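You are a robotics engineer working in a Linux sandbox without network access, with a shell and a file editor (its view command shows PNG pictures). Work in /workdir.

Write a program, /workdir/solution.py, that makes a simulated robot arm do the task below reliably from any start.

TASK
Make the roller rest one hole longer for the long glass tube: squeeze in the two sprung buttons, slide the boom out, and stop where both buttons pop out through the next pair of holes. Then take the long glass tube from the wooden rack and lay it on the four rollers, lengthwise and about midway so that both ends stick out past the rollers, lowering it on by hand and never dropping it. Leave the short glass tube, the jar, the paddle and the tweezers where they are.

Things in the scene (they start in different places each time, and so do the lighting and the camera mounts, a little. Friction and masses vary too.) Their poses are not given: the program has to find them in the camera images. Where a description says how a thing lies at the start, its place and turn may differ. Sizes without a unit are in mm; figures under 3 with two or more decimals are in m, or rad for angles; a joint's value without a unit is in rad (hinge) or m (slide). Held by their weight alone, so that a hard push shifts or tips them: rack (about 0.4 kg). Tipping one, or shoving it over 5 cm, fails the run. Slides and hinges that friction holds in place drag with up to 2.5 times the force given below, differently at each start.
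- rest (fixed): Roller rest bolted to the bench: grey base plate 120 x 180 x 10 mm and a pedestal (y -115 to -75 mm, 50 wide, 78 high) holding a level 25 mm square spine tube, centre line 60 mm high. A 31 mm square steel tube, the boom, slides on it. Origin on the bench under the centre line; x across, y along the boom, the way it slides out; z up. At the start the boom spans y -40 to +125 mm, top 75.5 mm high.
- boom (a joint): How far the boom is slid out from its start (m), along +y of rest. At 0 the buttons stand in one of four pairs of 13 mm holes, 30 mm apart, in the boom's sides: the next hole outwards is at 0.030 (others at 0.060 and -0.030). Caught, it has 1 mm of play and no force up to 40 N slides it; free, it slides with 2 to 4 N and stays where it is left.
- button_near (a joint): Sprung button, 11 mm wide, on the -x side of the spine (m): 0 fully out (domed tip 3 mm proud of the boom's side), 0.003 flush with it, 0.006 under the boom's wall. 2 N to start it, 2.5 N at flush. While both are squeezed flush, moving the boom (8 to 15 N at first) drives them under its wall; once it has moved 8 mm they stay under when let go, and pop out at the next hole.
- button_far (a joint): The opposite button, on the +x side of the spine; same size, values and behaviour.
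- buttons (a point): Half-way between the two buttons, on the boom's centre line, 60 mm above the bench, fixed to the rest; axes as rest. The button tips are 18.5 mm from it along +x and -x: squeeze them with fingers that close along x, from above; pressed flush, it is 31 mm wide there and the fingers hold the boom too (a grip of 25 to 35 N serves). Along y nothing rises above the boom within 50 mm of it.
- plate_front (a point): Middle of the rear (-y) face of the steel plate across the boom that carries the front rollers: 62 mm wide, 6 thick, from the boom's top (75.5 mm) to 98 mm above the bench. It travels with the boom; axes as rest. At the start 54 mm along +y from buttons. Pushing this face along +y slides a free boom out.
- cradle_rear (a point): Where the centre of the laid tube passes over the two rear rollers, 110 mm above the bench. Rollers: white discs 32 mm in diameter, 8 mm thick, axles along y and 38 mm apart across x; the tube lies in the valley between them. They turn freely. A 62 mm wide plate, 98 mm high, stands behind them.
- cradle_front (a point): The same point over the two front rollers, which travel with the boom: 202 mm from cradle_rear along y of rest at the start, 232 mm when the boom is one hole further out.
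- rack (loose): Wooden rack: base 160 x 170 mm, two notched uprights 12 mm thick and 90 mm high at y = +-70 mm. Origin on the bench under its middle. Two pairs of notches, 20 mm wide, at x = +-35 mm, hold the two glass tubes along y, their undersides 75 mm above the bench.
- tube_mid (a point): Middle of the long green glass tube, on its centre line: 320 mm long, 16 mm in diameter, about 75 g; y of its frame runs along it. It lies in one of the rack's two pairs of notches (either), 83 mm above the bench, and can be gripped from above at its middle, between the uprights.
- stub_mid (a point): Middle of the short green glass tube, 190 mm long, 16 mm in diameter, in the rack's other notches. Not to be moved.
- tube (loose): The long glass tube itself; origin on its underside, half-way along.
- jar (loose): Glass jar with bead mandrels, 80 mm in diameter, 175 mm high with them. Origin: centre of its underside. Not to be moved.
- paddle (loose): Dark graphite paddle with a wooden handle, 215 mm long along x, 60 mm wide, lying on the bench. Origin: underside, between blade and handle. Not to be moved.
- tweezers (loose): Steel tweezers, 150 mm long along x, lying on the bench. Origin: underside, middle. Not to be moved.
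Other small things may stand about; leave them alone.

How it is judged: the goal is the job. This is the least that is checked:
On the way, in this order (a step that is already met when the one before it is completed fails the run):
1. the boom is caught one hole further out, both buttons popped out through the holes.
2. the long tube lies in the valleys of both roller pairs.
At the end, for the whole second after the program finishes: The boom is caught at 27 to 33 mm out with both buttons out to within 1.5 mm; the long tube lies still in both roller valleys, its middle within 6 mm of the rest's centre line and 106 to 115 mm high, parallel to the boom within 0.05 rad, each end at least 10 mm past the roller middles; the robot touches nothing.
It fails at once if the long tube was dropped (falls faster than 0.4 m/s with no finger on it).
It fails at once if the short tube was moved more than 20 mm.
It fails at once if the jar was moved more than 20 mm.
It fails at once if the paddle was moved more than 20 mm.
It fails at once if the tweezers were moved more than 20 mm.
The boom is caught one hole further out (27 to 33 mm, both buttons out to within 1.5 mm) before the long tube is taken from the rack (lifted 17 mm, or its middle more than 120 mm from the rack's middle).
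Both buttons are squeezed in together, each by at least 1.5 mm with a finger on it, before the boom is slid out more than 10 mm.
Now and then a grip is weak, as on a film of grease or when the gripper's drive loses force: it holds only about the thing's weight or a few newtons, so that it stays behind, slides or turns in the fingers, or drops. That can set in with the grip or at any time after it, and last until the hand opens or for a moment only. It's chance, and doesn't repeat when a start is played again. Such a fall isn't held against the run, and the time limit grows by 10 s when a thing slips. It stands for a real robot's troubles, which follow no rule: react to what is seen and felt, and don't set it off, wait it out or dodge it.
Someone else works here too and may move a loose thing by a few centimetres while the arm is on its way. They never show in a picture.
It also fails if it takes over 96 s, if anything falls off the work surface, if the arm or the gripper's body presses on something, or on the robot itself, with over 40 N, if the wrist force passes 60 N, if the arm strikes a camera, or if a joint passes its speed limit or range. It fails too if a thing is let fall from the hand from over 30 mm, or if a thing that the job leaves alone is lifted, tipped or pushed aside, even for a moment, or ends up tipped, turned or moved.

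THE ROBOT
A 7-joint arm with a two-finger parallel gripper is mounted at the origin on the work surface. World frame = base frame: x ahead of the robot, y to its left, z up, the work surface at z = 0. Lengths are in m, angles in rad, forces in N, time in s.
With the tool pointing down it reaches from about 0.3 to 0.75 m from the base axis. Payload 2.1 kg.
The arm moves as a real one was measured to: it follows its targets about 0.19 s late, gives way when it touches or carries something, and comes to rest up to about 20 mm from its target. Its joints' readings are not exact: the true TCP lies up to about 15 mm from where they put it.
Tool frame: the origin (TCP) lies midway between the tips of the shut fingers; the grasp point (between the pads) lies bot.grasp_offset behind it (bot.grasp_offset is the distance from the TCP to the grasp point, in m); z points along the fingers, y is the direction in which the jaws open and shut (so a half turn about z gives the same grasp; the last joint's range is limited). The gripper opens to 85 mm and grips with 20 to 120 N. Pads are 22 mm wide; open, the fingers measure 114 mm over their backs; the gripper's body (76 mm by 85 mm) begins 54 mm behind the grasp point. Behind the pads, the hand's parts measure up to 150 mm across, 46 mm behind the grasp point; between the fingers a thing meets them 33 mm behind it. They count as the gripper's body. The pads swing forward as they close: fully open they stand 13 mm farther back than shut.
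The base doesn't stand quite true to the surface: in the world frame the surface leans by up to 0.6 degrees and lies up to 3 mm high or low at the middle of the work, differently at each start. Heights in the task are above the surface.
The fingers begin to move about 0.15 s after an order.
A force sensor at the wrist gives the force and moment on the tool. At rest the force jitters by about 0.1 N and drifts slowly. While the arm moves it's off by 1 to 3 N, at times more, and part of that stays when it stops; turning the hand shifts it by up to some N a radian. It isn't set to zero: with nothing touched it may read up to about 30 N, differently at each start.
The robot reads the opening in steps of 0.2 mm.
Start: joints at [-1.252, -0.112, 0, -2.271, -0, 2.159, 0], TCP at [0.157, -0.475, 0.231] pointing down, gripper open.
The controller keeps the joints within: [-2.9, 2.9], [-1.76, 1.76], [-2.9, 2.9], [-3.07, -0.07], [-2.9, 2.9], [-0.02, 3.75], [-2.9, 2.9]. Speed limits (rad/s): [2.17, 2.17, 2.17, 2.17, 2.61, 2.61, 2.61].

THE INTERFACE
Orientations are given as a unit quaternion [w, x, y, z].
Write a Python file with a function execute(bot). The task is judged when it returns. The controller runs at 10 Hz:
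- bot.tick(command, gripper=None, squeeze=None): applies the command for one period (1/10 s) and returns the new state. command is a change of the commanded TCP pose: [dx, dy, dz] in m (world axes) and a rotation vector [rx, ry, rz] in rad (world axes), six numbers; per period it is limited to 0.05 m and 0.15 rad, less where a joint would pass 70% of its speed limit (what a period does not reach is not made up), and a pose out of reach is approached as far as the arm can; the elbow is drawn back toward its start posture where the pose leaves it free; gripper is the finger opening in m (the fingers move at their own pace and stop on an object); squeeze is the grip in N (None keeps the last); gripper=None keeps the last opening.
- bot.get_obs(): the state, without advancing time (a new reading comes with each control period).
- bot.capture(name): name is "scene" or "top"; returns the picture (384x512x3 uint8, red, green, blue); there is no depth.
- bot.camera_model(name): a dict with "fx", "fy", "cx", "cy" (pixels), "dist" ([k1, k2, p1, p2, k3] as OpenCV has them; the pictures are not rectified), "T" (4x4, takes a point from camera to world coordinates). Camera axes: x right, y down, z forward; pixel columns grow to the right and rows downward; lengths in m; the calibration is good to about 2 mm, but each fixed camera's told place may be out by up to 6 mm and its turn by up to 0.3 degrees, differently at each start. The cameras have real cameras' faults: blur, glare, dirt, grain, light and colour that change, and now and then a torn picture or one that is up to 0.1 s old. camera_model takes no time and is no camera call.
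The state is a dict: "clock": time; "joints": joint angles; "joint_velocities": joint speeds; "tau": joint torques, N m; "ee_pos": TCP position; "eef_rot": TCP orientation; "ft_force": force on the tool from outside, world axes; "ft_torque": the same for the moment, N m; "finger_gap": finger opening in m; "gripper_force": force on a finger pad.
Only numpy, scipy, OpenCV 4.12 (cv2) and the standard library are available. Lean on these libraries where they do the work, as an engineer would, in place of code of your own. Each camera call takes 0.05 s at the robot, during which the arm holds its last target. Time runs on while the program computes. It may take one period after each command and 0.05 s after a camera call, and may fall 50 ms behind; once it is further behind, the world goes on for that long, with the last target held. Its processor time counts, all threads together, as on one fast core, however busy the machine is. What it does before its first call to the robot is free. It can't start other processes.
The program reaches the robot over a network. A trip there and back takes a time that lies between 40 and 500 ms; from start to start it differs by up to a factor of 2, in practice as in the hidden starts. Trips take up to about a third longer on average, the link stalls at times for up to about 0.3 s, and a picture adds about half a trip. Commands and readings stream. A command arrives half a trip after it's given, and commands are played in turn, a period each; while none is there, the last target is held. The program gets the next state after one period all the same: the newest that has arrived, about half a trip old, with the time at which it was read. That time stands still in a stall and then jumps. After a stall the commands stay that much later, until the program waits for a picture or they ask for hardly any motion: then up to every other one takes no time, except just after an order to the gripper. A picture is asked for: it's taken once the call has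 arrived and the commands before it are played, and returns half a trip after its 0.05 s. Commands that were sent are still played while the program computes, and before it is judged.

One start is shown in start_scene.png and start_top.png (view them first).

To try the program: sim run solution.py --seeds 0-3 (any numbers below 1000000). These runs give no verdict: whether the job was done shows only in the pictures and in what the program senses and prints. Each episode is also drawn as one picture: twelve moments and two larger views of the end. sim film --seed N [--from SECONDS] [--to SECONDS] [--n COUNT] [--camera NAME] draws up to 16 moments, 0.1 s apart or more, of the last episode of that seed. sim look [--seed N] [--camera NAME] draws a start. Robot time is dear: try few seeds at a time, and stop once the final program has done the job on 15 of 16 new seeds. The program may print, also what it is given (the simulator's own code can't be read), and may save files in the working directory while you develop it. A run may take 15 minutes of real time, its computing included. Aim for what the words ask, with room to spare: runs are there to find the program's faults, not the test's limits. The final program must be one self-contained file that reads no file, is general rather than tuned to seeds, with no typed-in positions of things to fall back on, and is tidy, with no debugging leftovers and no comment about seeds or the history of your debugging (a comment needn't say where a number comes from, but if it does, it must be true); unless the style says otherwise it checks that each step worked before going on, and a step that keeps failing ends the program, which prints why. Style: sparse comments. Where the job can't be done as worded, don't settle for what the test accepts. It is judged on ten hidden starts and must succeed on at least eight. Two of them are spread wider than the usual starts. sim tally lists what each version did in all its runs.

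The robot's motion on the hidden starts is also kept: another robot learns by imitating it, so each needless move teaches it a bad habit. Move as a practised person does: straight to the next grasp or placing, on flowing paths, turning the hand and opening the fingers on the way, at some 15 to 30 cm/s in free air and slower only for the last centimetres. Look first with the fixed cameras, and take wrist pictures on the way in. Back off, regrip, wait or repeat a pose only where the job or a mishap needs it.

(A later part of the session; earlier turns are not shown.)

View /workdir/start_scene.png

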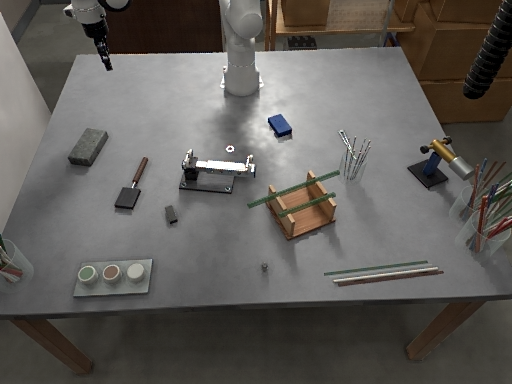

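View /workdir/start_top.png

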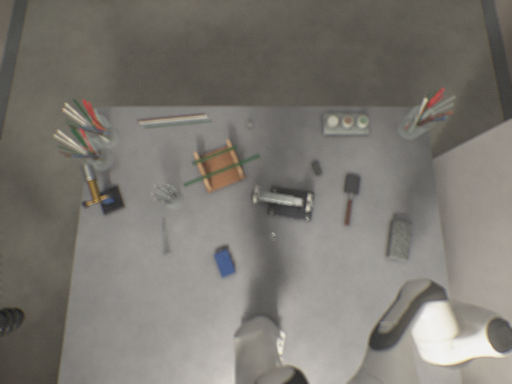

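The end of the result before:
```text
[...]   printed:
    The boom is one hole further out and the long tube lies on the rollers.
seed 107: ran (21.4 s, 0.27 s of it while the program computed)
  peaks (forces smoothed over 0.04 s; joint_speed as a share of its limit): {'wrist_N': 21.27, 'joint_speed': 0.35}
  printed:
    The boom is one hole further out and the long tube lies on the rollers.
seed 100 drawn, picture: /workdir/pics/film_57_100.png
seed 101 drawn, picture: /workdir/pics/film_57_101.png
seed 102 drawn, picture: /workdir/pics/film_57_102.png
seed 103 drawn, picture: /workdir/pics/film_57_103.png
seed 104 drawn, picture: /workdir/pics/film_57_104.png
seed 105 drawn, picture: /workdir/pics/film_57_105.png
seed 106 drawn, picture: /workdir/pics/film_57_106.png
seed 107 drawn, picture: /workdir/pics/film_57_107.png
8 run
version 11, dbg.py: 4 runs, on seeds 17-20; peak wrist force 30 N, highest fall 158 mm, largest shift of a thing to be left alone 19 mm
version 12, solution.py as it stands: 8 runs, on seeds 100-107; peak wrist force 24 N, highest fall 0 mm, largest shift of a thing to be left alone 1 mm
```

```bash
cd /workdir && cat p1.py p2.py p3.py | cmp - solution.py; sim run solution.py --seeds 108-115 2>&1 | tail -80
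```

```text
seed 108: ran (20.76 s, 0.25 s of it while the program computed)
  peaks (forces smoothed over 0.04 s; joint_speed as a share of its limit): {'wrist_N': 18.99, 'joint_speed': 0.36}
  printed:
    The boom is one hole further out and the long tube lies on the rollers.
seed 109: ran (22.92 s, 0.26 s of it while the program computed)
  peaks (forces smoothed over 0.04 s; joint_speed as a share of its limit): {'wrist_N': 22.76, 'joint_speed': 0.35}
  printed:
    The boom is one hole further out and the long tube lies on the rollers.
seed 110: ran (19.06 s, 0.31 s of it while the program computed)
  peaks (forces smoothed over 0.04 s; joint_speed as a share of its limit): {'wrist_N': 21.3, 'joint_speed': 0.47}
  printed:
    The boom is one hole further out and the long tube lies on the rollers.
seed 111: ran (19.44 s, 0.28 s of it while the program computed)
  peaks (forces smoothed over 0.04 s; joint_speed as a share of its limit): {'wrist_N': 17.54, 'joint_speed': 0.45}
  printed:
    The boom is one hole further out and the long tube lies on the rollers.
seed 112: ran (19.01 s, 0.33 s of it while the program computed)
  peaks (forces smoothed over 0.04 s; joint_speed as a share of its limit): {'wrist_N': 22.29, 'joint_speed': 0.36}
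  printed:
    The boom is one hole further out and the long tube lies on the rollers.
seed 113: ran (19.06 s, 0.38 s of it while the program computed)
  peaks (forces smoothed over 0.04 s; joint_speed as a share of its limit): {'wrist_N': 17.55, 'joint_speed': 0.46}
  printed:
    The boom is one hole further out and the long tube lies on the rollers.
seed 114: ran (18.2 s, 0.28 s of it while the program computed)
  peaks (forces smoothed over 0.04 s; joint_speed as a share of its limit): {'wrist_N': 17.2, 'joint_speed': 0.39}
  printed:
    The boom is one hole further out and the long tube lies on the rollers.
seed 115: ran (20.48 s, 0.28 s of it while the program computed)
  peaks (forces smoothed over 0.04 s; joint_speed as a share of its limit): {'wrist_N': 18.17, 'joint_speed': 0.45}
  printed:
    The boom is one hole further out and the long tube lies on the rollers.
seed 108 drawn, picture: /workdir/pics/film_65_108.png
seed 109 drawn, picture: /workdir/pics/film_65_109.png
seed 110 drawn, picture: /workdir/pics/film_65_110.png
seed 111 drawn, picture: /workdir/pics/film_65_111.png
seed 112 drawn, picture: /workdir/pics/film_65_112.png
seed 113 drawn, picture: /workdir/pics/film_65_113.png
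seed 114 drawn, picture: /workdir/pics/film_65_114.png
seed 115 drawn, picture: /workdir/pics/film_65_115.png
8 run
```

```bash
cd /workdir && sim tally | tail -20; python3 -c "
import cv2,numpy as np,glob
fs=[f'pics/film_57_{s}.png' for s in range(100,108)]+[f'pics/film_65_{s}.png' for s in range(108,116)]
for k in range(4):
    rows=[]
    for f in fs[4*k:4*k+4]:
        im=cv2.imread(f); rows.append(im[675:])
    cv2.imwrite(f'pics/end{k}.png',np.vstack(rows))
"
```

View /workdir/pics/end0.png

```text
version 1, probe.py: 2 runs, on seeds 0-1; peak wrist force 0 N, highest fall 0 mm, largest shift of a thing to be left alone 0 mm
version 2, probe.py: 16 runs, on seeds 0-15; peak wrist force 0 N, highest fall 0 mm, largest shift of a thing to be left alone 0 mm
version 3, probe2.py: 2 runs, on seeds 7-8; peak wrist force 4 N, highest fall 0 mm, largest shift of a thing to be left alone 0 mm
version 4, probe3.py: 1 runs, on seeds 3; peak wrist force 1 N, highest fall 0 mm, largest shift of a thing to be left alone 0 mm
version 5, dbg.py: 1 runs, on seeds 7; peak wrist force 23 N, highest fall 0 mm, largest shift of a thing to be left alone 0 mm
version 6, dbg.py: 4 runs, on seeds 0-3; peak wrist force 24 N, highest fall 0 mm, largest shift of a thing to be left alone 0 mm
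version 7, dbg.py: 6 runs, on seeds 4-9; peak wrist force 23 N, highest fall 0 mm, largest shift of a thing to be left alone 6 mm
version 8, dbg.py: 7 runs, on seeds 9-15; peak wrist force 25 N, highest fall 0 mm, largest shift of a thing to be left alone 3 mm
version 9, dbg.py: 3 runs, on seeds 16-18; peak wrist force 57 N, highest fall 149 mm, largest shift of a thing to be left alone 35 mm
version 10, dbg.py: 3 runs, on seeds 16-18; peak wrist force 18 N, highest fall 150 mm, largest shift of a thing to be left alone 14 mm
version 11, dbg.py: 4 runs, on seeds 17-20; peak wrist force 30 N, highest fall 158 mm, largest shift of a thing to be left alone 19 mm
version 12, solution.py as it stands: 16 runs, on seeds 100-115; peak wrist force 24 N, highest fall 0 mm, largest shift of a thing to be left alone 1 mm
```

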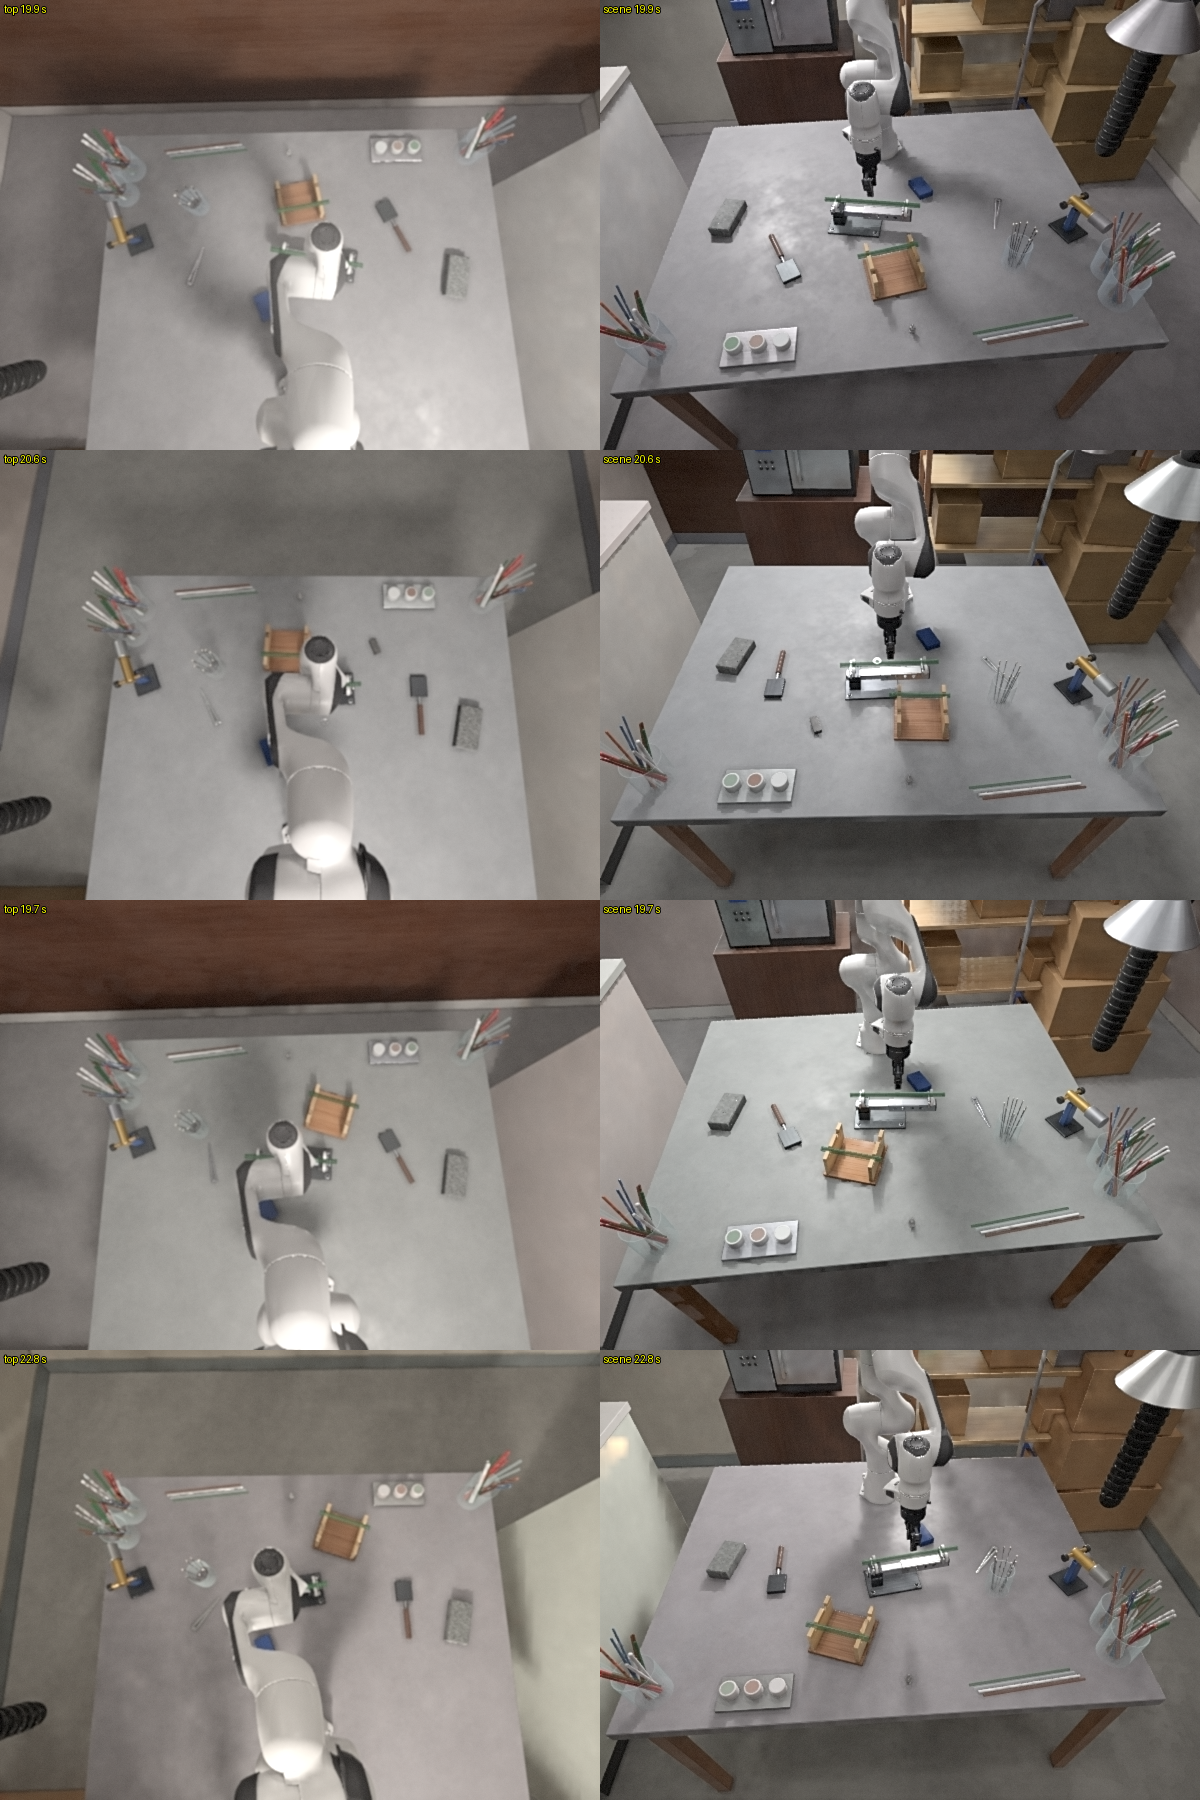

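```bash
cd /workdir && python3 -c "
import cv2,numpy as np
fs=[f'pics/film_57_{s}.png' for s in range(100,108)]+[f'pics/film_65_{s}.png' for s in range(108,116)]
t=[]
for f in fs:
    im=cv2.imread(f)[675:][150:320,790:1000]
    im=cv2.resize(im,None,fx=2.2,fy=2.2,interpolation=cv2.INTER_CUBIC)
    cv2.putText(im,f[-7:-4],(4,18),0,.6,(0,255,255),2); t.append(im)
cv2.imwrite('pics/ends.png',np.vstack([np.hstack(t[i:i+4]) for i in range(0,16,4)]))
"; grep -nE "open\(|seed|print\(|^import|^from" solution.py
```

View /workdir/pics/ends.png

```text
6:import copy
7:import itertools
8:from collections import deque, namedtuple
10:import cv2
11:import numpy as np
12:from scipy import linalg, ndimage, optimize
13:from scipy.spatial import ConvexHull
14:from scipy.spatial.transform import Rotation
990:        print("Stopped:", failure)
992:        print("The boom is one hole further out and the long tube lies on the rollers.")
```

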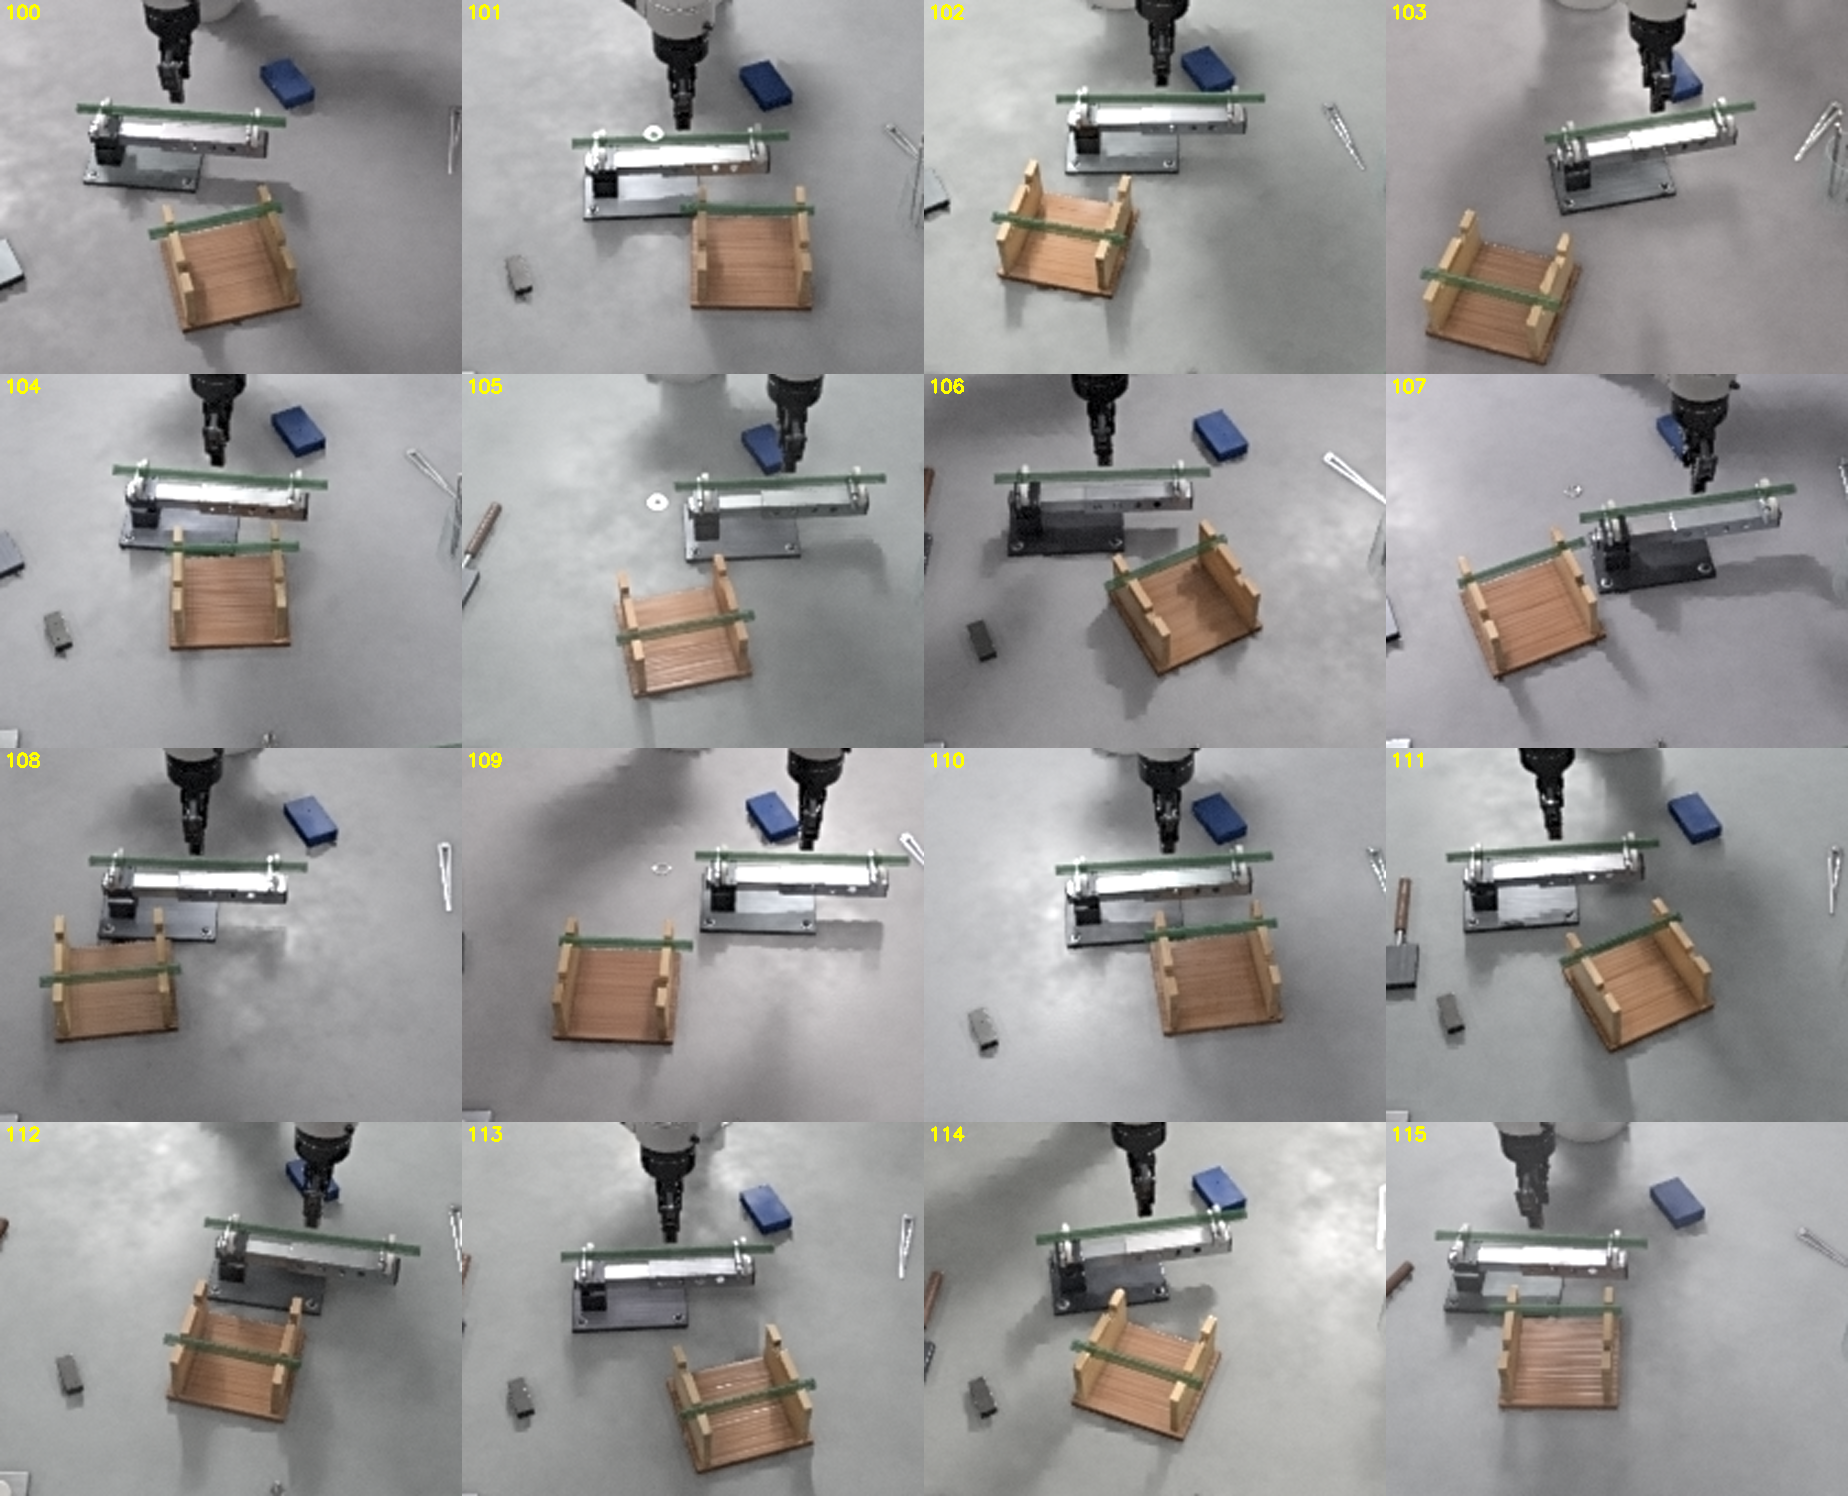

